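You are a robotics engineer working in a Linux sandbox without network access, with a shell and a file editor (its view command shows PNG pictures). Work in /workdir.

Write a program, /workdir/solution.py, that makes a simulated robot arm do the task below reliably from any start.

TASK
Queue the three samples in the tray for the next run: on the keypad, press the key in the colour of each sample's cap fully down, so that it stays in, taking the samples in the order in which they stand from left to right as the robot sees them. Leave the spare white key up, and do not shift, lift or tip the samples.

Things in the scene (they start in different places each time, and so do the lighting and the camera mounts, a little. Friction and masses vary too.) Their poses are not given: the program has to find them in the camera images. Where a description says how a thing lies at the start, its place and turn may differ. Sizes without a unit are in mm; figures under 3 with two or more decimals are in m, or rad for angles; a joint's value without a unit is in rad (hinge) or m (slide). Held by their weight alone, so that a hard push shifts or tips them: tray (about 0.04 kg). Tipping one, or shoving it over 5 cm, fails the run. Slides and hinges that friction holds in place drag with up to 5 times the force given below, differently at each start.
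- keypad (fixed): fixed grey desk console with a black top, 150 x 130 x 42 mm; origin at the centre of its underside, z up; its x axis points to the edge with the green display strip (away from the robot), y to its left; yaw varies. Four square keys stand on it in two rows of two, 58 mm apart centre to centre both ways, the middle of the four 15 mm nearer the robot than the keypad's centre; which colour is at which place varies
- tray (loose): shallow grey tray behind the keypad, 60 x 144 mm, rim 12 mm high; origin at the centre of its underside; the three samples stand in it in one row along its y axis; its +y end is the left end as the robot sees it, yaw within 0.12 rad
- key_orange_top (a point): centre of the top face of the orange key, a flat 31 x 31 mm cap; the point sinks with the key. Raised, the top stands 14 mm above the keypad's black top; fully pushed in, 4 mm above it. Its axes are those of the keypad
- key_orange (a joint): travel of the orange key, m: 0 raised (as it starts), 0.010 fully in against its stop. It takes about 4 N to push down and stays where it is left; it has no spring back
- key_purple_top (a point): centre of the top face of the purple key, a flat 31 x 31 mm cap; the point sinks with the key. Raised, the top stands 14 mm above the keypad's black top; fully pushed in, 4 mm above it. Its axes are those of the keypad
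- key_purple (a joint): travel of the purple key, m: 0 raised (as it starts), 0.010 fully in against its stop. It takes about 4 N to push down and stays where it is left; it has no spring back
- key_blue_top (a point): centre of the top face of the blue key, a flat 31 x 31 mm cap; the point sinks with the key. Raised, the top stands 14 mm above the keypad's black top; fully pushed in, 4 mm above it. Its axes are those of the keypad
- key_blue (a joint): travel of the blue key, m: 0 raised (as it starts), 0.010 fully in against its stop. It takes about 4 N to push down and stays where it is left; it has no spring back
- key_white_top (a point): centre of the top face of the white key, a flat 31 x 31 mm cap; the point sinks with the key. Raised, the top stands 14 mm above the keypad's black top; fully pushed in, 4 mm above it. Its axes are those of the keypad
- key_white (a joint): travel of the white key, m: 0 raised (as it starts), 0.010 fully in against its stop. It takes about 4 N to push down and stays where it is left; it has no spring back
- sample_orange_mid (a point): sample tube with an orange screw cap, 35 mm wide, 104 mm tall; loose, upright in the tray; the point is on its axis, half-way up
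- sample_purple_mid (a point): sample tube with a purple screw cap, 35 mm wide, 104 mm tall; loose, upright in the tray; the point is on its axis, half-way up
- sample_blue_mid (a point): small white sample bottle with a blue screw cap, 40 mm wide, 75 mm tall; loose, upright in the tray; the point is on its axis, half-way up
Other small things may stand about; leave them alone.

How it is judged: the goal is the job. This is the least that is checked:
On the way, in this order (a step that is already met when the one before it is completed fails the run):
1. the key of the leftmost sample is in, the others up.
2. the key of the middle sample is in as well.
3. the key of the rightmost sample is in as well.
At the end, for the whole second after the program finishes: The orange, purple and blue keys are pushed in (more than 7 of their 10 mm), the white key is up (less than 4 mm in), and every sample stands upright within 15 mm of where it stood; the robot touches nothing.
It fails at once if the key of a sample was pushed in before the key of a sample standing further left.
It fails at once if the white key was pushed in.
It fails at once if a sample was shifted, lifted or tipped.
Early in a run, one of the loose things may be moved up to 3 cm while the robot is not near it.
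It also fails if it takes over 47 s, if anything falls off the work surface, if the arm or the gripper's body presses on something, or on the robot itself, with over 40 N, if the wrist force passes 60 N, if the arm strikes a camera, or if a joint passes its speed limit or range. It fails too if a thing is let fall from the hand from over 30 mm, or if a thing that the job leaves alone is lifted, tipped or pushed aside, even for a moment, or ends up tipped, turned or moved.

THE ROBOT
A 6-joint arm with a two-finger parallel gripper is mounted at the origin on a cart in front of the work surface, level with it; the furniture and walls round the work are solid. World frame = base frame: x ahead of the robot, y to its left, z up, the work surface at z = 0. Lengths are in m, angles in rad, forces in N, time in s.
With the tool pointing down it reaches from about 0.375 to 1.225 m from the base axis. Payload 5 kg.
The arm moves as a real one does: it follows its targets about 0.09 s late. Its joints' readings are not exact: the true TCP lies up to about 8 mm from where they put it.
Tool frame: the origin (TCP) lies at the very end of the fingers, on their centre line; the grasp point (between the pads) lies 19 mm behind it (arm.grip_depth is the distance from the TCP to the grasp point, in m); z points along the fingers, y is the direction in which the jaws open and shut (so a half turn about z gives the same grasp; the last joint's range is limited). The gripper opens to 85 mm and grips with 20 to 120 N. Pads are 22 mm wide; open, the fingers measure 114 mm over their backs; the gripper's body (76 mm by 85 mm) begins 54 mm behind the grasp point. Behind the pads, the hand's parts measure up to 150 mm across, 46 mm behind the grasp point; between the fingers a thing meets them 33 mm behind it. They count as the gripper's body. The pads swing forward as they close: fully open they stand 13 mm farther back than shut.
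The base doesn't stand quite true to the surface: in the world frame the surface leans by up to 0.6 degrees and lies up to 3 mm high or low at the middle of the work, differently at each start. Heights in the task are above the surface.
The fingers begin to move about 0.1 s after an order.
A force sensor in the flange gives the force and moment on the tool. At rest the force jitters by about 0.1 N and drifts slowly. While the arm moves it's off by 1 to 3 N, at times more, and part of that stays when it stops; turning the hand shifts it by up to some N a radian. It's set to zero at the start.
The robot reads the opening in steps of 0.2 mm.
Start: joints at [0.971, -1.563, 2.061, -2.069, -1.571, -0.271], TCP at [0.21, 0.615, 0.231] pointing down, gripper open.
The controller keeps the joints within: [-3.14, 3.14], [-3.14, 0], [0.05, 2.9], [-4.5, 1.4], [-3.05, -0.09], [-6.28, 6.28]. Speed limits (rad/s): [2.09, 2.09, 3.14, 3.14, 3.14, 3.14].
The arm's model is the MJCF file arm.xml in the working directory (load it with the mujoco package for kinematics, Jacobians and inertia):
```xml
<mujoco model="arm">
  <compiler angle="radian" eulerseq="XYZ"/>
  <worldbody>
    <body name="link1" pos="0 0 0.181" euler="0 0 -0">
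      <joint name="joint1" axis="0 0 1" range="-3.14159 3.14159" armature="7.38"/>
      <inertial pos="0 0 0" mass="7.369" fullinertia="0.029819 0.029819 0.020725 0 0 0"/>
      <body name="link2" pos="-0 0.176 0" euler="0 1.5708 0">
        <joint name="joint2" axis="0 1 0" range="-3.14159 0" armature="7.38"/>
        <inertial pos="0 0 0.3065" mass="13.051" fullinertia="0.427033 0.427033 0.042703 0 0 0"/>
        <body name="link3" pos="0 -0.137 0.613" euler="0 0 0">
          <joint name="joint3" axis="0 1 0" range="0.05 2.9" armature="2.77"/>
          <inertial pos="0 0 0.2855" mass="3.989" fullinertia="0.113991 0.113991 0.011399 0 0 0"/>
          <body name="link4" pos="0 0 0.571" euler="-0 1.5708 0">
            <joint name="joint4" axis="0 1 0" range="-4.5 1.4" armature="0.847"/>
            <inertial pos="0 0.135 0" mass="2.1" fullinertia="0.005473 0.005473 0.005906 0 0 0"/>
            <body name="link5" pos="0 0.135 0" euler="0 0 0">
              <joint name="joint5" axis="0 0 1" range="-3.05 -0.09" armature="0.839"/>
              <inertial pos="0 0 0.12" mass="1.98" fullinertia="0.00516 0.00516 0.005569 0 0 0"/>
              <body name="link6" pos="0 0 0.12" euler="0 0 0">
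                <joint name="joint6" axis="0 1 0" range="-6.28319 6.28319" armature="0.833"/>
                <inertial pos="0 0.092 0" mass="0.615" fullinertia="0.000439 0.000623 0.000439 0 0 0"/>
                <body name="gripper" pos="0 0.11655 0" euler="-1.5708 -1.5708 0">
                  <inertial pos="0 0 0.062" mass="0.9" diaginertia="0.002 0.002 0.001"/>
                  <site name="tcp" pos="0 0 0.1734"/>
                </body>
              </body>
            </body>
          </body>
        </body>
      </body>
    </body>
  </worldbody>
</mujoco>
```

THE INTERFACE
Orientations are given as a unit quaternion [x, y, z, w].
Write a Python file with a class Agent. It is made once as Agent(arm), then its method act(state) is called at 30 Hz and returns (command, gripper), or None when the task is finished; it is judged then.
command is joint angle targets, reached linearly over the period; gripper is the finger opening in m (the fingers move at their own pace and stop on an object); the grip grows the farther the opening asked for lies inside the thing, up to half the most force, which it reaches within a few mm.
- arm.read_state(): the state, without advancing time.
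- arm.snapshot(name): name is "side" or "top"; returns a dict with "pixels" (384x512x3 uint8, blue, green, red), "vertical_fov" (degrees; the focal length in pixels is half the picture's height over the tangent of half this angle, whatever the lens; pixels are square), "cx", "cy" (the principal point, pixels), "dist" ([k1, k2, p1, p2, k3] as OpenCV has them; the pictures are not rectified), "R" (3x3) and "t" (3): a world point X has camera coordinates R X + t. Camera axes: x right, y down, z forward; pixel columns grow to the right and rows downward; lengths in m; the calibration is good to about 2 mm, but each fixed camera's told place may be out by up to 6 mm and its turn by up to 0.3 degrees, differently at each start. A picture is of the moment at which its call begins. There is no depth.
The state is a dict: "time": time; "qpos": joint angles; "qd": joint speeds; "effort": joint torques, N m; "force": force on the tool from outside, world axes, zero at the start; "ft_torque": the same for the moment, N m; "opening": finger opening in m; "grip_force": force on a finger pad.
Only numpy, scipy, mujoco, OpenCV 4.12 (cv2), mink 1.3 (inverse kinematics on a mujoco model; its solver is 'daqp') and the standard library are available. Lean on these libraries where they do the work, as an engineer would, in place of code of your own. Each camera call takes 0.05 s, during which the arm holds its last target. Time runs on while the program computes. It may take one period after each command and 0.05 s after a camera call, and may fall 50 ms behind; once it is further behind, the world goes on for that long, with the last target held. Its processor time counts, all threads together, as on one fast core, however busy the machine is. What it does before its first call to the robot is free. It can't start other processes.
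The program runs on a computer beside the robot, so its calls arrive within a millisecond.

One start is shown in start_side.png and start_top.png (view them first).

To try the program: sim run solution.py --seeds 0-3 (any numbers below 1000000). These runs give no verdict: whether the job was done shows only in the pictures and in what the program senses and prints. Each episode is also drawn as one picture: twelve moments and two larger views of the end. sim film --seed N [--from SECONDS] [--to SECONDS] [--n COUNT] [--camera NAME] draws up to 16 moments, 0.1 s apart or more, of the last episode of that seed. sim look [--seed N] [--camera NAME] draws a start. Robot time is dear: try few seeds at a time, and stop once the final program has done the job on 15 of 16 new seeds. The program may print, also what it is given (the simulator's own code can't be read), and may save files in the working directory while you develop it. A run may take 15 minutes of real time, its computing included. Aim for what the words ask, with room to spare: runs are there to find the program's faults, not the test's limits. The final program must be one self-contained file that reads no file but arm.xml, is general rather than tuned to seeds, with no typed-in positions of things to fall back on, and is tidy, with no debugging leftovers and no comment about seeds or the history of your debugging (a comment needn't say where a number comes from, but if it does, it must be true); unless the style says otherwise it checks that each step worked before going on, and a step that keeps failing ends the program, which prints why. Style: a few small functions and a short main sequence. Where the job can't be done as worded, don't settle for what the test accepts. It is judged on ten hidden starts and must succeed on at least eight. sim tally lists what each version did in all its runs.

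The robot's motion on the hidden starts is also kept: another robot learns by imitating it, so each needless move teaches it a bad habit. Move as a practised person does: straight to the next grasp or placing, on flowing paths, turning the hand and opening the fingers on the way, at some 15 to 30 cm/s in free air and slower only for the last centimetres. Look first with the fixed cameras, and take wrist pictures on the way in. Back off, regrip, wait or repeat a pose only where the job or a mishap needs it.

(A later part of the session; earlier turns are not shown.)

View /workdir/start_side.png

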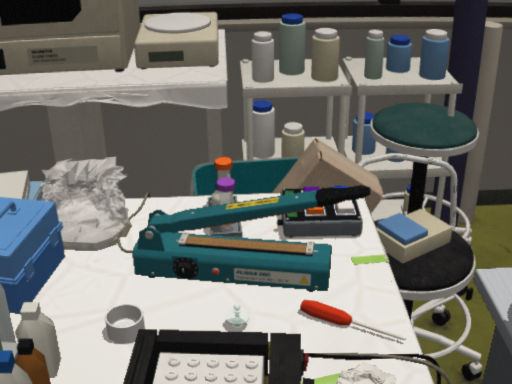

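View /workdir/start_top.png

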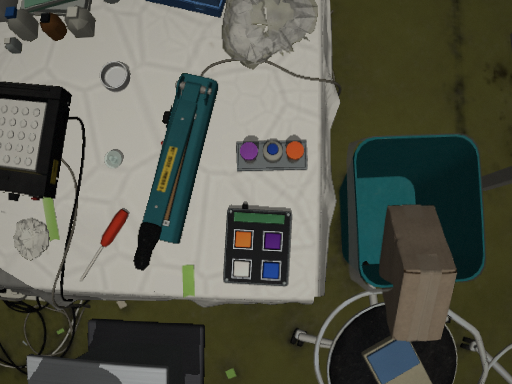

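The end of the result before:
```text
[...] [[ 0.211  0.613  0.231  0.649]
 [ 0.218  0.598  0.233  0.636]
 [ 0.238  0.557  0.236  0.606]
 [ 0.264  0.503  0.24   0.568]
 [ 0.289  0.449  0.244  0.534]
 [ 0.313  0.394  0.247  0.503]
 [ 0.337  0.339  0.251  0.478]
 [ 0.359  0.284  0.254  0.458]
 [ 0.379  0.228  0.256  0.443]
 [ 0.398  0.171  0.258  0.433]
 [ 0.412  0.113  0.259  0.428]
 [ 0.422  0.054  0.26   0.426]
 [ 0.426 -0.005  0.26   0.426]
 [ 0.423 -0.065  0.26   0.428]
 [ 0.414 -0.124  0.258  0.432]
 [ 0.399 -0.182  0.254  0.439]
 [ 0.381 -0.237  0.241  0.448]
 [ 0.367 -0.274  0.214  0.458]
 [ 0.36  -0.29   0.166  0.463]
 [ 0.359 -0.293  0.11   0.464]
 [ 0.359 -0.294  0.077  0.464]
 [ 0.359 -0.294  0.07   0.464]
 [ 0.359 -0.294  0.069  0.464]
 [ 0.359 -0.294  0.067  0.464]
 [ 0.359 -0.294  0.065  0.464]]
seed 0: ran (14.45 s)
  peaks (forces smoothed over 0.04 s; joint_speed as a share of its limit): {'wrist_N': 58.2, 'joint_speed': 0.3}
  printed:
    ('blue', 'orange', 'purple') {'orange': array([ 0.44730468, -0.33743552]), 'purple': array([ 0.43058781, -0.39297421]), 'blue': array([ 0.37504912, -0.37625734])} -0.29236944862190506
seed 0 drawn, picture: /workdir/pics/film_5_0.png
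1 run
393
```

```bash
cd /workdir; grep ' L ' log0.txt | awk '{printf "%.2f  xy %.1f %.1f zc %.2f  z %.2f  F %s %s %s  T %s %s o %s\n",$2,($6-$3)*1000,($7-$4)*1000,$5*1000,$8*1000,$9,$10,$11,$12,$13,$15}' | awk 'NR%4==0 && NR<115 || NR>=115'
```

View /workdir/pics/film_5_0.png

```text
0.15  xy -4.0 5.5 zc 231.94  z 231.48  F -0.6 1.16 0.06  T 0.077 0.061 o 0.085511
0.28  xy -8.5 11.9 zc 233.06  z 232.02  F -0.81 -0.18 -0.42  T 0.146 0.114 o 0.068502
0.42  xy -15.5 21.9 zc 235.19  z 233.30  F -2.27 1.24 -0.37  T 0.125 0.102 o 0.049163
0.55  xy -19.2 28.2 zc 237.81  z 235.56  F -0.96 1.6 -2.04  T 0.084 0.059 o 0.028193
0.68  xy -19.3 29.2 zc 240.37  z 238.18  F -2.8 1.43 -0.02  T 0.041 0.009 o 0.007223
0.82  xy -18.8 29.5 zc 242.84  z 240.75  F -2.54 0.42 0.8  T 0.027 0.007 o 0.0
0.95  xy -18.3 29.8 zc 245.21  z 243.21  F -1.22 -0.86 -1.11  T 0.026 -0.003 o 0.0
1.08  xy -17.7 30.2 zc 247.45  z 245.53  F -0.75 2.01 0.39  T 0.001 0.004 o 0.0
1.22  xy -17.0 30.6 zc 249.56  z 247.84  F 1.34 1.08 -1.38  T -0.003 -0.031 o 0.0
1.35  xy -16.3 31.0 zc 251.53  z 249.88  F -1.09 1.56 -2.2  T 0.004 0.006 o 0.0
1.48  xy -15.4 31.5 zc 253.34  z 251.79  F 0.01 1.06 0.47  T -0.001 -0.003 o 0.0
1.62  xy -14.3 32.0 zc 254.97  z 253.59  F -0.61 1.55 0.84  T 0.006 -0.016 o 0.0
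1.75  xy -13.1 32.6 zc 256.40  z 255.17  F -0.27 1.96 -1.02  T 0.013 -0.005 o 0.0
1.88  xy -11.6 33.1 zc 257.60  z 256.59  F 0.49 0.26 -0.76  T 0.003 -0.032 o 0.0
2.02  xy -9.9 33.7 zc 258.56  z 257.75  F -0.34 0.49 0.12  T 0.005 0.006 o 0.0
2.15  xy -7.9 34.2 zc 259.27  z 258.67  F -1.2 1.83 -0.92  T 0.017 -0.015 o 0.0
2.28  xy -5.6 34.7 zc 259.72  z 259.37  F 1.05 2.45 0.52  T 0.022 -0.033 o 0.0
2.42  xy -3.1 35.0 zc 259.94  z 259.80  F 0.29 0.97 -0.12  T -0.013 -0.046 o 0.0
2.55  xy -0.5 35.1 zc 260.00  z 259.97  F -0.19 0.54 -0.18  T -0.018 -0.043 o 0.0
2.68  xy 1.9 35.1 zc 259.99  z 260.02  F -0.45 0.53 -1.35  T -0.022 -0.027 o 0.0
2.82  xy 4.1 34.9 zc 259.90  z 260.03  F 0.29 1.1 -0.03  T -0.014 -0.026 o 0.0
2.95  xy 6.3 34.6 zc 259.55  z 259.88  F 0.73 0.79 0.97  T -0.021 -0.009 o 0.0
3.08  xy 8.4 34.1 zc 258.72  z 259.44  F 0.94 2.41 0.91  T -0.026 -0.027 o 0.0
3.22  xy 10.3 33.6 zc 257.07  z 258.56  F -0.64 -1.01 1.2  T -0.004 -0.018 o 0.0
3.35  xy 12.1 32.9 zc 254.09  z 256.77  F -0.73 -1.58 0.51  T -0.05 -0.008 o 0.0
3.48  xy 13.6 32.1 zc 248.88  z 253.52  F -0.1 2.03 -0.4  T -0.027 -0.01 o 0.0
3.62  xy 14.6 30.8 zc 239.49  z 247.88  F -0.9 -0.26 -1.47  T -0.054 0.009 o 0.0
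3.75  xy 12.5 25.2 zc 223.19  z 237.58  F -0.63 -0.07 -0.08  T -0.124 0.052 o 0.0
3.85  xy 8.9 17.6 zc 207.06  z 225.43  F 0.19 -0.97 1.19  T -0.175 0.084 o 0.0
3.88  xy 7.8 15.5 zc 200.63  z 220.64  F 0.52 -0.72 0.42  T -0.153 0.059 o 0.0
3.92  xy 6.9 13.6 zc 193.47  z 215.41  F -0.32 0.09 -0.62  T -0.128 0.081 o 0.0
3.95  xy 6.0 11.9 zc 185.40  z 209.72  F -0.77 0.37 0.39  T -0.138 0.089 o 0.0
3.98  xy 5.3 10.2 zc 176.36  z 203.55  F -1.76 0.16 2.34  T -0.109 0.073 o 0.0
4.02  xy 4.5 8.5 zc 166.61  z 196.70  F -1.37 1.51 2.15  T -0.089 0.057 o 0.0
4.05  xy 3.8 6.8 zc 156.73  z 189.00  F -0.37 -0.31 1.63  T -0.089 0.05 o 0.0
4.08  xy 3.0 5.2 zc 146.79  z 180.51  F -0.01 -2.06 1.53  T -0.128 0.045 o 0.0
4.12  xy 2.3 3.7 zc 136.83  z 171.35  F 0.35 -1.98 1.16  T -0.128 0.032 o 0.0
4.15  xy 1.8 2.6 zc 127.10  z 161.76  F -0.33 -1.25 0.11  T -0.085 0.07 o 0.0
4.18  xy 1.3 1.7 zc 118.13  z 151.94  F -0.15 -2.34 0.36  T -0.098 0.055 o 0.0
4.22  xy 0.9 1.0 zc 109.93  z 142.08  F 0.22 -1.69 1.33  T -0.107 0.027 o 0.0
4.25  xy 0.6 0.6 zc 102.50  z 132.44  F -0.08 -1.36 0.81  T -0.066 0.019 o 0.0
4.28  xy 0.3 0.4 zc 95.85  z 123.24  F -0.54 0.04 -0.62  T -0.053 0.04 o 0.0
4.32  xy 0.2 0.2 zc 89.97  z 114.71  F -0.59 0.39 -0.74  T -0.048 0.047 o 0.0
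4.35  xy 0.1 0.2 zc 84.86  z 106.89  F -0.34 -1.13 -2.14  T -0.072 0.023 o 0.0
4.38  xy -0.0 0.2 zc 80.59  z 99.80  F -2.42 1.14 -1.06  T -0.047 0.031 o 0.0
4.42  xy -0.1 0.2 zc 77.02  z 93.53  F -1.66 1.0 -0.62  T -0.026 0.009 o 0.0
4.45  xy -0.1 0.2 zc 74.28  z 88.02  F 0.31 0.77 -1.73  T -0.036 0.011 o 0.0
4.48  xy -0.1 0.2 zc 72.55  z 83.30  F -0.67 1.06 -1.06  T -0.02 0.041 o 0.0
4.52  xy -0.1 0.2 zc 71.00  z 79.39  F -0.42 0.12 -1.24  T -0.038 0.014 o 0.0
4.55  xy -0.1 0.2 zc 70.73  z 76.29  F 0.26 1.29 -1.21  T -0.025 0.018 o 0.0
4.58  xy -0.1 0.2 zc 70.47  z 73.91  F -0.1 0.12 -0.99  T -0.038 0.02 o 0.0
4.62  xy -0.2 0.2 zc 70.20  z 72.32  F -1.04 -0.02 -0.64  T -0.02 0.048 o 0.0
4.65  xy -0.1 0.3 zc 69.93  z 71.28  F -0.48 0.31 -0.54  T -0.034 0.035 o 0.0
4.68  xy -0.1 0.2 zc 69.67  z 70.68  F -1.23 -0.33 0.45  T -0.037 0.035 o 0.0
4.72  xy -0.1 0.1 zc 69.40  z 70.30  F -0.73 0.27 0.33  T -0.023 0.046 o 0.0
4.75  xy -0.1 0.1 zc 69.13  z 70.01  F -0.74 -0.2 0.7  T -0.034 0.03 o 0.0
4.78  xy -0.0 0.0 zc 68.87  z 69.75  F -0.87 0.12 -0.03  T -0.045 0.019 o 0.0
4.82  xy -0.0 0.0 zc 68.60  z 69.49  F -0.65 0.25 0.02  T -0.038 0.048 o 0.0
4.85  xy -0.0 0.0 zc 68.33  z 69.25  F -0.56 -0.2 0.02  T -0.044 0.034 o 0.0
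4.88  xy -0.0 0.0 zc 68.07  z 68.99  F -0.67 0.11 0.31  T -0.025 0.026 o 0.0
4.92  xy -0.0 0.0 zc 67.80  z 68.71  F -0.33 0.53 0.38  T -0.025 0.035 o 0.0
4.95  xy -0.0 0.0 zc 67.53  z 68.46  F -0.46 0.58 -0.04  T -0.05 0.032 o 0.0
4.98  xy 0.0 0.0 zc 67.27  z 68.21  F -0.47 0.37 -0.03  T -0.041 0.042 o 0.0
5.02  xy 0.0 0.0 zc 67.00  z 67.94  F -0.79 0.07 0.04  T -0.024 0.03 o 0.0
5.05  xy 0.0 0.0 zc 66.73  z 67.67  F -0.86 0.14 0.26  T -0.032 0.039 o 0.0
5.08  xy 0.0 -0.0 zc 66.47  z 67.43  F -0.59 0.12 0.09  T -0.024 0.027 o 0.0
5.12  xy 0.0 0.0 zc 66.20  z 67.14  F -1.03 0.16 0.18  T -0.038 0.034 o 0.0
5.15  xy 0.0 0.0 zc 65.93  z 66.88  F -1.32 -0.04 -0.14  T -0.03 0.029 o 0.0
5.18  xy 0.0 -0.0 zc 65.67  z 66.62  F -0.81 -0.26 0.11  T -0.047 0.037 o 0.0
5.22  xy -0.0 0.0 zc 65.40  z 66.33  F -0.64 -0.38 0.79  T -0.026 0.053 o 0.0
5.25  xy -0.0 -0.0 zc 65.13  z 66.08  F -0.98 -0.82 0.5  T -0.039 0.027 o 0.0
5.28  xy 0.0 0.0 zc 64.87  z 65.80  F -0.46 -0.18 0.26  T -0.038 0.061 o 0.0
5.32  xy -0.0 0.0 zc 64.60  z 65.54  F -0.61 -0.04 -0.05  T -0.032 0.028 o 0.0
5.35  xy 0.0 0.0 zc 64.33  z 65.27  F -0.48 0.53 0.82  T -0.059 0.018 o 0.0
5.38  xy 0.0 0.0 zc 64.07  z 65.01  F -0.46 0.49 0.52  T -0.033 0.04 o 0.0
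5.42  xy -0.0 0.0 zc 63.80  z 64.74  F -0.71 0.38 -0.03  T -0.035 0.028 o 0.0
5.45  xy 0.0 0.0 zc 63.53  z 64.47  F -0.72 0.03 0.62  T -0.038 0.033 o 0.0
5.48  xy 0.0 0.0 zc 63.27  z 64.20  F -0.6 -0.02 0.39  T -0.048 0.02 o 0.0
5.52  xy -0.0 0.0 zc 63.00  z 63.94  F -0.87 -0.36 0.59  T -0.03 0.017 o 0.0
5.55  xy 0.0 0.0 zc 62.73  z 63.67  F -0.4 0.04 0.89  T -0.05 0.027 o 0.0
5.58  xy 0.0 -0.0 zc 62.47  z 63.40  F -0.64 0.04 0.41  T -0.04 0.035 o 0.0
5.62  xy -0.0 0.0 zc 62.20  z 63.12  F -0.86 0.32 0.63  T -0.028 0.021 o 0.0
5.65  xy 0.0 -0.0 zc 61.93  z 62.90  F -1.64 2.53 7.17  T 0.654 0.235 o 0.0
5.68  xy 0.0 -0.0 zc 61.67  z 62.70  F -1.74 3.21 7.13  T 0.847 0.457 o -0.0
5.72  xy 0.0 -0.1 zc 61.40  z 62.47  F -1.74 2.94 6.58  T 0.842 0.445 o -0.0
5.75  xy 0.0 -0.1 zc 61.13  z 62.20  F -1.74 2.88 6.83  T 0.835 0.446 o -0.0
5.78  xy 0.0 -0.1 zc 60.87  z 61.94  F -1.86 2.82 6.94  T 0.838 0.46 o -0.0
5.82  xy 0.0 -0.0 zc 60.60  z 61.67  F -1.77 3.41 6.84  T 0.859 0.467 o -0.0
5.85  xy 0.0 -0.0 zc 60.33  z 61.41  F -1.85 3.3 6.6  T 0.853 0.455 o -0.0
5.88  xy 0.0 -0.0 zc 60.07  z 61.14  F -1.71 3.04 7.06  T 0.863 0.447 o -0.0
5.92  xy 0.0 -0.0 zc 59.80  z 60.87  F -1.44 3.09 6.9  T 0.854 0.456 o -0.0
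5.95  xy 0.0 -0.1 zc 59.53  z 60.62  F -1.32 3.05 6.78  T 0.849 0.443 o -0.0
5.98  xy 0.0 -0.0 zc 59.27  z 60.34  F -1.83 3.29 7.04  T 0.842 0.444 o -0.0
6.02  xy 0.0 -0.0 zc 59.00  z 60.08  F -1.88 3.64 6.8  T 0.853 0.441 o -0.0
6.05  xy 0.1 -0.0 zc 58.73  z 59.82  F -1.94 3.27 6.88  T 0.867 0.454 o -0.0
6.08  xy 0.0 -0.0 zc 58.47  z 59.54  F -1.74 3.84 6.34  T 0.859 0.424 o -0.0
6.12  xy 0.1 -0.0 zc 58.20  z 59.28  F -1.9 3.66 6.36  T 0.858 0.442 o -0.0
6.15  xy 0.0 -0.1 zc 57.93  z 59.01  F -1.61 3.49 6.56  T 0.851 0.427 o -0.0
6.18  xy 0.0 -0.0 zc 57.67  z 58.75  F -1.82 3.44 6.85  T 0.871 0.423 o -0.0
6.22  xy 0.0 -0.1 zc 57.40  z 58.48  F -1.69 2.85 6.73  T 0.847 0.412 o -0.0
6.25  xy 0.1 -0.1 zc 57.13  z 58.23  F -1.91 3.29 6.65  T 0.853 0.424 o -0.0
6.28  xy 0.0 -0.0 zc 56.87  z 57.94  F -2.22 3.36 6.3  T 0.839 0.416 o -0.0
6.32  xy 0.1 -0.1 zc 56.60  z 57.69  F -1.8 3.22 6.65  T 0.864 0.409 o -0.0
6.35  xy 0.0 -0.0 zc 56.33  z 57.41  F -1.6 3.6 6.99  T 0.863 0.411 o -0.0
6.38  xy 0.0 -0.0 zc 56.07  z 57.14  F -1.5 3.43 6.62  T 0.848 0.41 o -0.0
6.42  xy 0.1 -0.1 zc 55.80  z 56.89  F -1.84 3.5 6.42  T 0.851 0.41 o -0.0
6.45  xy 0.0 -0.1 zc 55.53  z 56.62  F -1.68 3.57 6.73  T 0.86 0.412 o -0.0
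6.48  xy 0.0 -0.1 zc 55.27  z 56.36  F -1.9 3.38 6.87  T 0.846 0.4 o -0.0
6.52  xy 0.0 -0.0 zc 55.00  z 56.08  F -2.0 3.08 6.74  T 0.857 0.406 o -0.0
6.55  xy 0.0 -0.1 zc 54.73  z 55.81  F -1.97 3.03 6.83  T 0.852 0.391 o -0.0
6.58  xy 0.1 -0.1 zc 54.47  z 55.56  F -1.76 3.34 6.97  T 0.851 0.401 o -0.0
6.62  xy 0.1 -0.0 zc 54.20  z 55.27  F -1.79 3.76 6.95  T 0.84 0.411 o -0.0
6.65  xy 0.0 -0.1 zc 53.93  z 55.01  F -1.59 3.32 6.69  T 0.851 0.403 o -0.0
6.68  xy 0.1 -0.1 zc 53.67  z 54.76  F -1.17 3.46 6.97  T 0.863 0.411 o -0.0
6.72  xy 0.0 -0.0 zc 53.40  z 54.47  F -1.71 3.39 6.99  T 0.86 0.391 o -0.0
6.75  xy 0.0 -0.0 zc 53.13  z 54.22  F -1.52 3.72 7.13  T 0.85 0.395 o -0.0
6.78  xy 0.0 -0.0 zc 52.87  z 53.93  F -2.14 3.62 6.81  T 0.855 0.404 o -0.0
6.82  xy 0.0 -0.0 zc 52.60  z 53.67  F -1.79 3.56 6.49  T 0.854 0.392 o -0.0
6.85  xy 0.1 -0.0 zc 52.33  z 53.41  F -1.44 3.53 6.95  T 0.852 0.402 o -0.0
6.88  xy 0.1 -0.1 zc 52.07  z 53.15  F -1.83 3.81 6.95  T 0.876 0.373 o -0.0
6.92  xy 0.1 -0.1 zc 51.80  z 52.88  F -2.47 3.95 8.26  T 0.935 0.427 o 0.0
6.95  xy 0.1 -0.1 zc 51.53  z 52.72  F -5.02 10.39 23.04  T 2.818 1.284 o 0.0
6.98  xy 0.2 -0.2 zc 51.96  z 52.59  F -7.55 15.2 33.17  T 4.242 2.057 o 0.0
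7.02  xy 0.2 -0.2 zc 53.05  z 52.50  F -9.67 18.99 41.16  T 5.399 2.664 o 0.0
7.05  xy 0.2 -0.2 zc 54.94  z 52.56  F -9.47 17.67 37.14  T 5.114 2.667 o 0.0
7.08  xy 0.1 -0.1 zc 57.58  z 52.78  F -5.04 8.63 14.64  T 2.372 1.416 o 0.0
7.12  xy -0.0 0.0 zc 60.98  z 53.37  F -1.05 0.99 -0.63  T 0.003 0.038 o 0.0
7.15  xy -0.2 0.0 zc 65.13  z 54.74  F -0.5 0.87 -0.29  T -0.026 0.047 o 0.0
7.18  xy -0.6 -0.0 zc 70.03  z 56.87  F -0.87 1.05 -0.79  T -0.01 0.012 o 0.0
7.22  xy -1.3 -0.4 zc 74.92  z 59.79  F -0.85 1.18 -1.77  T -0.036 0.028 o 0.0
7.25  xy -2.3 -0.9 zc 78.93  z 63.47  F -1.03 0.33 -2.66  T -0.073 0.058 o 0.0
7.28  xy -3.5 -1.6 zc 82.10  z 67.74  F -0.5 -0.17 -1.06  T -0.078 0.055 o 0.0
7.32  xy -4.9 -2.5 zc 84.73  z 72.15  F -0.52 0.19 0.09  T -0.066 0.081 o 0.0
7.35  xy -6.6 -3.6 zc 87.00  z 76.25  F -0.15 -0.23 1.25  T -0.09 0.08 o 0.0
7.38  xy -8.7 -4.8 zc 88.98  z 79.86  F -1.1 -0.22 0.68  T -0.093 0.102 o 0.0
7.42  xy -11.2 -6.3 zc 90.62  z 82.93  F -2.59 -0.21 0.41  T -0.11 0.142 o 0.0
7.45  xy -13.8 -7.7 zc 91.94  z 85.52  F -1.81 0.3 -0.06  T -0.152 0.162 o 0.0
7.48  xy -16.5 -9.2 zc 92.93  z 87.72  F -1.56 0.22 0.13  T -0.117 0.153 o 0.0
7.52  xy -19.1 -10.6 zc 93.52  z 89.55  F -1.46 -0.25 0.21  T -0.102 0.158 o 0.0
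7.55  xy -21.4 -11.8 zc 93.55  z 91.05  F -0.93 0.21 0.09  T -0.105 0.171 o 0.0
7.58  xy -22.4 -12.3 zc 92.96  z 92.19  F -0.29 -0.33 -0.57  T -0.095 0.131 o 0.0
7.62  xy -22.0 -12.2 zc 91.81  z 92.95  F -1.15 -0.06 -0.14  T -0.062 0.061 o 0.0
7.65  xy -20.5 -11.4 zc 90.15  z 93.15  F -1.64 -0.61 0.45  T -0.027 -0.015 o 0.0
7.68  xy -18.3 -10.3 zc 88.06  z 92.88  F -1.79 0.32 1.13  T 0.022 -0.051 o 0.0
7.72  xy -15.7 -8.9 zc 85.63  z 92.09  F 0.14 1.28 0.16  T 0.04 -0.108 o 0.0
7.75  xy -13.0 -7.4 zc 82.92  z 90.75  F -0.67 0.86 1.15  T 0.038 -0.125 o 0.0
7.78  xy -10.4 -5.9 zc 79.93  z 88.96  F 0.9 1.87 0.04  T 0.079 -0.122 o 0.0
7.82  xy -7.8 -4.5 zc 76.78  z 86.75  F 0.7 1.17 0.36  T 0.032 -0.13 o 0.0
7.85  xy -5.4 -3.2 zc 74.15  z 84.22  F 1.12 0.79 1.11  T 0.028 -0.133 o 0.0
7.88  xy -3.4 -2.0 zc 72.21  z 81.41  F 0.32 1.14 1.49  T 0.053 -0.095 o 0.0
7.92  xy -1.9 -1.2 zc 71.00  z 78.55  F 0.13 2.53 0.67  T 0.011 -0.103 o 0.0
7.95  xy -1.0 -0.6 zc 70.73  z 75.93  F -0.51 0.72 -0.01  T 0.001 -0.042 o 0.0
7.98  xy -0.5 -0.2 zc 70.47  z 73.77  F -1.01 -0.12 -0.54  T -0.005 -0.013 o 0.0
8.02  xy -0.3 0.0 zc 70.20  z 72.26  F -0.6 -0.15 -0.36  T -0.023 -0.005 o 0.0
8.05  xy -0.2 0.2 zc 69.93  z 71.29  F -0.2 1.01 -0.53  T 0.002 -0.001 o 0.0
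8.08  xy -0.1 0.2 zc 69.67  z 70.70  F 0.04 0.74 0.22  T -0.013 -0.001 o 0.0
8.12  xy -0.1 0.1 zc 69.40  z 70.31  F -0.46 0.65 0.49  T -0.021 -0.003 o 0.0
8.15  xy -0.0 0.1 zc 69.13  z 70.03  F -0.54 0.52 0.51  T -0.001 0.018 o 0.0
8.18  xy -0.0 0.1 zc 68.87  z 69.75  F -0.27 0.4 0.49  T -0.031 0.015 o 0.0
8.22  xy 0.0 0.0 zc 68.60  z 69.50  F -0.66 0.38 0.76  T -0.032 0.007 o 0.0
8.25  xy 0.0 0.0 zc 68.33  z 69.25  F -0.48 -0.08 0.91  T -0.029 0.033 o 0.0
8.28  xy -0.0 0.0 zc 68.07  z 68.98  F -0.51 0.28 0.48  T -0.02 0.029 o 0.0
8.32  xy 0.0 0.0 zc 67.80  z 68.72  F -0.6 0.32 0.83  T -0.039 0.023 o 0.0
8.35  xy 0.0 -0.0 zc 67.53  z 68.48  F -0.94 -0.3 1.27  T -0.037 0.032 o 0.0
8.38  xy 0.0 0.0 zc 67.27  z 68.20  F -0.89 0.2 0.94  T -0.017 0.04 o 0.0
8.42  xy 0.0 0.0 zc 67.00  z 67.94  F -0.79 0.2 0.85  T -0.02 0.041 o 0.0
8.45  xy 0.0 -0.0 zc 66.73  z 67.68  F -0.83 0.34 1.11  T -0.035 0.032 o 0.0
8.48  xy 0.0 0.0 zc 66.47  z 67.39  F -0.5 0.01 0.91  T -0.023 0.025 o 0.0
8.52  xy 0.0 0.0 zc 66.20  z 67.13  F -0.72 0.33 0.48  T -0.038 0.026 o 0.0
8.55  xy 0.0 0.0 zc 65.93  z 66.88  F -0.6 0.3 0.45  T 0.002 0.019 o 0.0
8.58  xy -0.0 0.0 zc 65.67  z 66.60  F -0.45 0.58 0.3  T -0.016 0.021 o 0.0
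8.62  xy 0.0 0.0 zc 65.40  z 66.33  F -0.6 -0.5 0.37  T -0.034 0.02 o 0.0
8.65  xy 0.0 0.0 zc 65.13  z 66.06  F -0.49 -0.47 0.18  T -0.048 0.0 o 0.0
8.68  xy 0.0 0.0 zc 64.87  z 65.80  F -0.66 0.05 0.17  T -0.038 0.028 o 0.0
8.72  xy 0.0 0.0 zc 64.60  z 65.54  F -0.41 0.03 0.82  T -0.024 0.025 o 0.0
8.75  xy 0.0 0.0 zc 64.33  z 65.27  F -0.26 0.33 0.34  T -0.046 0.012 o 0.0
8.78  xy -0.0 0.0 zc 64.07  z 65.00  F 0.12 0.39 0.33  T -0.025 0.016 o 0.0
8.82  xy 0.0 -0.0 zc 63.80  z 64.74  F -0.71 0.54 -0.13  T -0.022 0.019 o 0.0
8.85  xy 0.0 0.0 zc 63.53  z 64.48  F -0.58 0.47 0.1  T -0.023 0.014 o 0.0
8.88  xy 0.0 0.0 zc 63.27  z 64.20  F -0.57 0.38 0.12  T -0.026 0.021 o 0.0
8.92  xy 0.0 0.0 zc 63.00  z 63.94  F -0.69 0.22 0.6  T -0.032 0.027 o 0.0
8.95  xy 0.0 0.0 zc 62.73  z 63.68  F -1.26 0.08 0.42  T -0.033 0.029 o 0.0
8.98  xy 0.0 0.0 zc 62.47  z 63.41  F -0.84 -0.16 0.95  T -0.021 0.025 o 0.0
9.02  xy 0.1 -0.1 zc 62.20  z 63.25  F -4.03 5.29 13.15  T 1.541 1.048 o -0.0
9.05  xy 0.1 -0.1 zc 61.93  z 63.05  F -4.7 4.68 12.3  T 1.46 1.093 o -0.0
9.08  xy 0.1 -0.1 zc 61.67  z 62.83  F -5.04 4.81 12.57  T 1.448 1.146 o -0.0
9.12  xy 0.1 -0.1 zc 61.40  z 62.58  F -4.7 4.67 12.31  T 1.436 1.123 o -0.0
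9.15  xy 0.1 -0.1 zc 61.13  z 62.34  F -4.32 5.03 12.41  T 1.47 1.129 o -0.0
9.18  xy 0.1 -0.1 zc 60.87  z 62.08  F -4.55 5.0 12.63  T 1.457 1.129 o -0.0
9.22  xy 0.1 -0.1 zc 60.60  z 61.81  F -4.59 4.59 12.45  T 1.449 1.129 o -0.0
9.25  xy 0.1 -0.1 zc 60.33  z 61.56  F -4.49 5.1 12.79  T 1.448 1.133 o -0.0
9.28  xy 0.1 -0.1 zc 60.07  z 61.27  F -4.29 5.1 12.82  T 1.469 1.114 o -0.0
9.32  xy 0.1 -0.1 zc 59.80  z 61.01  F -4.28 5.15 12.48  T 1.462 1.124 o -0.0
9.35  xy 0.1 -0.1 zc 59.53  z 60.74  F -3.78 5.17 12.49  T 1.46 1.098 o -0.0
9.38  xy 0.1 -0.1 zc 59.27  z 60.51  F -3.84 5.48 12.39  T 1.459 1.109 o -0.0
9.42  xy 0.1 -0.1 zc 59.00  z 60.23  F -4.1 5.14 12.39  T 1.44 1.117 o -0.0
9.45  xy 0.1 -0.1 zc 58.73  z 59.95  F -4.21 5.25 12.41  T 1.447 1.098 o -0.0
9.48  xy 0.1 -0.1 zc 58.47  z 59.69  F -3.97 5.04 12.4  T 1.439 1.08 o -0.0
9.52  xy 0.1 -0.1 zc 58.20  z 59.42  F -4.16 5.02 11.98  T 1.466 1.072 o -0.0
9.55  xy 0.1 -0.1 zc 57.93  z 59.15  F -3.93 5.12 12.17  T 1.453 1.09 o -0.0
9.58  xy 0.1 -0.1 zc 57.67  z 58.89  F -4.07 5.04 12.34  T 1.454 1.085 o -0.0
9.62  xy 0.1 -0.1 zc 57.40  z 58.63  F -3.71 4.94 12.46  T 1.453 1.083 o -0.0
9.65  xy 0.1 -0.1 zc 57.13  z 58.34  F -4.01 4.43 12.57  T 1.447 1.085 o -0.0
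9.68  xy 0.1 -0.1 zc 56.87  z 58.08  F -3.91 4.63 12.42  T 1.449 1.075 o -0.0
9.72  xy 0.1 -0.1 zc 56.60  z 57.81  F -4.39 4.63 12.06  T 1.429 1.077 o -0.0
9.75  xy 0.1 -0.0 zc 56.33  z 57.54  F -4.24 4.38 12.3  T 1.428 1.07 o -0.0
9.78  xy 0.1 -0.1 zc 56.07  z 57.29  F -4.11 4.6 12.2  T 1.446 1.054 o -0.0
9.82  xy 0.1 -0.1 zc 55.80  z 57.02  F -3.76 4.86 12.27  T 1.439 1.044 o -0.0
9.85  xy 0.1 -0.1 zc 55.53  z 56.75  F -3.66 4.92 12.95  T 1.461 1.061 o -0.0
9.88  xy 0.1 -0.1 zc 55.27  z 56.48  F -4.0 4.56 12.36  T 1.446 1.056 o -0.0
9.92  xy 0.1 -0.1 zc 55.00  z 56.21  F -3.97 4.98 12.71  T 1.442 1.046 o -0.0
9.95  xy 0.1 -0.1 zc 54.73  z 55.95  F -3.97 4.87 12.9  T 1.449 1.036 o -0.0
9.98  xy 0.1 -0.1 zc 54.47  z 55.69  F -4.25 4.86 12.55  T 1.437 1.039 o -0.0
10.02  xy 0.1 -0.1 zc 54.20  z 55.41  F -4.57 4.78 12.48  T 1.437 1.05 o -0.0
10.05  xy 0.1 -0.0 zc 53.93  z 55.13  F -4.3 5.1 12.37  T 1.442 1.05 o -0.0
10.08  xy 0.1 -0.1 zc 53.67  z 54.89  F -3.87 5.45 12.52  T 1.456 1.019 o -0.0
10.12  xy 0.1 -0.1 zc 53.40  z 54.63  F -3.37 5.05 12.55  T 1.442 1.029 o -0.0
10.15  xy 0.1 -0.1 zc 53.13  z 54.34  F -3.65 5.58 12.49  T 1.472 1.017 o -0.0
10.18  xy 0.1 -0.1 zc 52.87  z 54.10  F -3.65 5.39 12.41  T 1.45 1.017 o -0.0
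10.22  xy 0.1 -0.1 zc 52.60  z 53.81  F -4.08 5.08 12.47  T 1.455 1.02 o -0.0
10.25  xy 0.1 -0.1 zc 52.33  z 53.56  F -4.24 5.14 12.78  T 1.453 1.025 o -0.0
10.28  xy 0.1 -0.1 zc 52.07  z 53.29  F -3.51 4.97 12.41  T 1.436 0.998 o -0.0
10.32  xy 0.2 -0.1 zc 51.80  z 53.08  F -6.5 9.09 24.67  T 2.774 1.857 o -0.0
10.35  xy 0.2 -0.2 zc 52.23  z 52.99  F -9.75 13.5 34.58  T 4.053 2.837 o -0.0
10.38  xy 0.3 -0.2 zc 53.35  z 52.89  F -12.54 17.09 42.54  T 5.028 3.585 o -0.0
10.42  xy 0.3 -0.2 zc 55.27  z 52.92  F -12.27 16.11 38.48  T 4.729 3.517 o -0.0
10.45  xy 0.2 -0.1 zc 57.97  z 53.15  F -5.96 7.16 13.43  T 1.928 1.624 o 0.0
10.48  xy 0.0 0.1 zc 61.43  z 53.73  F -0.04 0.29 -0.82  T -0.034 0.032 o 0.0
10.52  xy -0.0 0.3 zc 65.67  z 55.08  F -0.52 0.07 -1.17  T -0.023 0.024 o 0.0
10.55  xy -0.0 0.6 zc 70.67  z 57.23  F -0.1 0.18 -0.76  T -0.019 0.02 o 0.0
10.58  xy 0.1 1.2 zc 75.81  z 60.23  F -0.46 0.07 -0.77  T -0.027 0.007 o 0.0
10.62  xy 0.4 2.2 zc 80.09  z 63.99  F 0.09 -0.4 -1.18  T 0.0 0.008 o 0.0
10.65  xy 0.8 3.5 zc 83.44  z 68.36  F 0.48 -0.26 0.23  T 0.023 -0.009 o 0.0
10.68  xy 1.3 4.8 zc 86.12  z 72.94  F 0.69 0.55 1.61  T 0.049 -0.002 o 0.0
10.72  xy 1.9 6.5 zc 88.36  z 77.26  F -0.25 0.21 2.57  T 0.033 0.002 o 0.0
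10.75  xy 2.7 8.6 zc 90.29  z 81.03  F -0.72 -0.06 1.31  T 0.058 -0.008 o 0.0
10.78  xy 3.5 11.3 zc 91.87  z 84.21  F -1.38 0.29 0.65  T 0.108 -0.02 o 0.0
10.82  xy 4.4 14.2 zc 93.03  z 86.84  F -0.58 0.15 0.46  T 0.135 -0.024 o 0.0
10.85  xy 5.3 17.0 zc 93.59  z 89.01  F -0.7 0.99 -0.43  T 0.171 -0.027 o 0.0
10.88  xy 5.8 18.7 zc 93.39  z 90.79  F -0.02 1.47 1.13  T 0.138 -0.019 o 0.0
10.92  xy 5.9 19.0 zc 92.49  z 92.08  F 1.06 0.68 0.02  T 0.085 -0.011 o 0.0
10.95  xy 5.6 18.0 zc 90.99  z 92.89  F 1.11 -0.14 0.42  T -0.005 -0.007 o 0.0
10.98  xy 5.2 16.1 zc 88.99  z 93.11  F 0.09 -0.47 0.69  T -0.094 0.021 o 0.0
11.02  xy 4.5 13.8 zc 86.53  z 92.54  F -0.02 -0.91 1.18  T -0.14 0.06 o 0.0
11.05  xy 3.8 11.5 zc 83.64  z 91.45  F 1.02 -0.04 0.98  T -0.154 0.041 o 0.0
11.08  xy 3.1 9.2 zc 80.27  z 89.79  F -0.77 -1.24 -0.58  T -0.153 0.056 o 0.0
11.12  xy 2.4 6.9 zc 76.91  z 87.60  F -1.73 -1.53 0.24  T -0.173 0.072 o 0.0
11.15  xy 1.7 4.6 zc 74.20  z 84.94  F -1.52 -0.29 -0.03  T -0.143 0.053 o 0.0
11.18  xy 1.1 2.8 zc 72.22  z 81.95  F -1.32 -0.02 -0.86  T -0.155 0.041 o 0.0
11.22  xy 0.6 1.5 zc 71.00  z 78.86  F -1.84 0.4 -1.79  T -0.148 0.068 o 0.0
11.25  xy 0.3 0.8 zc 70.50  z 76.09  F -0.77 0.06 -0.17  T -0.102 0.07 o 0.0
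11.28  xy 0.1 0.4 zc 70.00  z 73.88  F -1.3 -0.14 -0.59  T -0.079 0.056 o 0.0
11.32  xy -0.1 0.2 zc 69.50  z 72.22  F -1.17 -0.45 -0.65  T -0.039 0.025 o 0.0
11.35  xy -0.1 0.2 zc 69.00  z 71.10  F -1.19 0.33 -0.26  T -0.013 0.046 o 0.0
11.38  xy -0.1 0.1 zc 68.50  z 70.31  F -1.07 0.15 0.09  T -0.033 0.055 o 0.0
11.42  xy -0.1 0.1 zc 68.00  z 69.73  F -0.7 -0.39 -0.37  T -0.04 0.026 o 0.0
11.45  xy -0.1 0.0 zc 67.50  z 69.22  F -0.64 0.19 -0.32  T -0.026 0.01 o 0.0
11.48  xy -0.0 0.0 zc 67.00  z 68.70  F -0.6 0.43 -0.48  T -0.04 0.028 o 0.0
11.52  xy -0.0 0.0 zc 66.50  z 68.22  F -0.59 0.27 -0.08  T -0.045 0.014 o 0.0
11.55  xy -0.0 0.0 zc 66.00  z 67.72  F -0.3 0.7 0.28  T -0.015 0.019 o 0.0
11.58  xy -0.0 -0.0 zc 65.50  z 67.23  F -0.42 0.52 0.03  T -0.006 0.017 o 0.0
11.62  xy -0.0 -0.0 zc 65.00  z 66.74  F -0.84 0.27 0.38  T -0.008 0.019 o 0.0
11.65  xy -0.0 -0.0 zc 64.50  z 66.25  F -0.4 0.55 0.99  T -0.025 0.031 o 0.0
11.68  xy 0.0 0.0 zc 64.00  z 65.76  F -0.29 0.11 1.01  T -0.02 0.028 o 0.0
11.72  xy -0.0 0.0 zc 63.50  z 65.25  F -0.29 0.01 0.47  T -0.036 -0.007 o 0.0
11.75  xy 0.0 -0.0 zc 63.00  z 64.76  F -0.04 -0.47 0.53  T -0.031 0.007 o 0.0
11.78  xy 0.0 -0.0 zc 62.50  z 64.27  F 0.29 -0.11 0.43  T -0.022 0.0 o 0.0
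11.82  xy 0.0 0.0 zc 62.00  z 63.76  F -0.27 -0.04 0.12  T -0.038 0.011 o 0.0
11.85  xy -0.0 -0.0 zc 61.50  z 63.24  F -0.43 -0.16 0.48  T -0.038 0.007 o 0.0
11.88  xy 0.1 -0.1 zc 61.00  z 62.89  F -3.75 6.02 12.47  T 1.784 1.038 o -0.0
11.92  xy 0.1 -0.1 zc 60.50  z 62.47  F -2.67 5.59 12.57  T 1.558 0.965 o 0.0
11.95  xy 0.1 -0.1 zc 60.00  z 61.99  F -2.57 5.54 11.85  T 1.577 0.987 o 0.0
11.98  xy 0.1 -0.1 zc 59.50  z 61.51  F -3.07 5.62 12.38  T 1.578 0.99 o -0.0
12.02  xy 0.1 -0.1 zc 59.00  z 61.03  F -3.45 5.19 11.67  T 1.56 0.998 o 0.0
12.05  xy 0.1 -0.1 zc 58.50  z 60.54  F -3.81 5.67 11.66  T 1.551 1.022 o 0.0
12.08  xy 0.1 -0.1 zc 58.00  z 60.05  F -3.41 5.62 12.21  T 1.582 1.004 o 0.0
12.12  xy 0.1 -0.1 zc 57.50  z 59.55  F -3.19 5.65 12.42  T 1.576 0.994 o 0.0
12.15  xy 0.1 -0.1 zc 57.00  z 59.06  F -2.99 5.54 12.2  T 1.587 0.978 o 0.0
12.18  xy 0.1 -0.1 zc 56.50  z 58.55  F -3.46 5.8 12.21  T 1.56 0.976 o 0.0
12.22  xy 0.1 -0.1 zc 56.00  z 58.05  F -3.79 5.77 12.37  T 1.565 0.993 o 0.0
12.25  xy 0.1 -0.1 zc 55.50  z 57.54  F -3.62 6.37 12.43  T 1.577 0.984 o 0.0
12.28  xy 0.1 -0.1 zc 55.00  z 57.06  F -3.92 6.02 12.16  T 1.564 0.971 o 0.0
12.32  xy 0.1 -0.1 zc 54.50  z 56.55  F -3.66 6.24 12.1  T 1.588 0.976 o 0.0
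12.35  xy 0.1 -0.1 zc 54.00  z 56.04  F -3.58 6.32 12.44  T 1.584 0.995 o 0.0
12.38  xy 0.1 -0.1 zc 53.50  z 55.56  F -4.17 6.35 12.69  T 1.56 0.979 o 0.0
12.42  xy 0.1 -0.1 zc 53.00  z 55.04  F -4.53 6.3 12.16  T 1.561 0.971 o 0.0
12.45  xy 0.1 -0.1 zc 52.50  z 54.56  F -4.29 5.93 12.75  T 1.567 0.941 o 0.0
12.48  xy 0.1 -0.1 zc 52.00  z 54.06  F -3.46 6.21 12.81  T 1.567 0.928 o 0.0
12.52  xy 0.1 -0.1 zc 51.50  z 53.55  F -3.16 6.27 12.12  T 1.554 0.928 o 0.0
12.55  xy 0.1 -0.1 zc 51.00  z 53.05  F -3.51 6.45 14.25  T 1.628 0.956 o 0.0
12.58  xy 0.2 -0.2 zc 51.35  z 52.75  F -9.36 17.53 40.15  T 4.958 2.812 o 0.0
12.62  xy 0.3 -0.3 zc 52.39  z 52.57  F -14.32 24.82 56.82  T 7.15 4.266 o 0.0
12.65  xy 0.4 -0.4 zc 54.11  z 52.59  F -15.89 26.42 57.98  T 7.642 4.742 o 0.0
12.68  xy 0.3 -0.2 zc 56.54  z 52.75  F -11.47 16.85 34.03  T 4.849 3.327 o 0.0
12.72  xy 0.1 -0.1 zc 59.65  z 53.20  F -1.17 0.68 -0.42  T 0.044 0.182 o 0.0
12.75  xy -0.0 0.1 zc 63.46  z 54.18  F -1.09 0.38 -0.32  T 0.013 0.019 o 0.0
12.78  xy -0.1 0.2 zc 67.96  z 56.02  F -0.76 0.83 -0.93  T -0.003 -0.008 o 0.0
12.82  xy -0.1 0.2 zc 73.15  z 58.63  F -0.72 -0.03 -1.78  T -0.015 0.008 o 0.0
12.85  xy -0.2 0.2 zc 78.85  z 61.99  F -1.24 0.2 -0.99  T -0.036 0.022 o 0.0
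12.88  xy -0.2 0.2 zc 84.04  z 66.07  F -1.33 0.72 -0.99  T -0.011 0.015 o 0.0
12.92  xy -0.1 0.2 zc 88.54  z 70.80  F -0.68 -0.53 -1.58  T -0.034 0.032 o 0.0
12.95  xy -0.1 0.1 zc 92.35  z 75.90  F -0.52 -0.86 0.41  T -0.024 0.012 o 0.0
12.98  xy -0.0 -0.0 zc 95.46  z 80.97  F -0.36 -0.67 0.61  T -0.023 -0.015 o 0.0
13.02  xy 0.1 -0.1 zc 97.89  z 85.70  F 0.48 -1.31 -0.35  T -0.03 0.007 o 0.0
13.05  xy 0.1 -0.2 zc 99.61  z 89.82  F -0.14 -0.34 0.82  T -0.012 0.002 o 0.0
13.08  xy 0.1 -0.2 zc 100.65  z 93.32  F 0.83 0.58 1.29  T -0.031 0.001 o 0.0
13.12  xy 0.2 -0.2 zc 101.00  z 96.15  F -1.12 0.87 0.83  T -0.037 0.015 o 0.0
```

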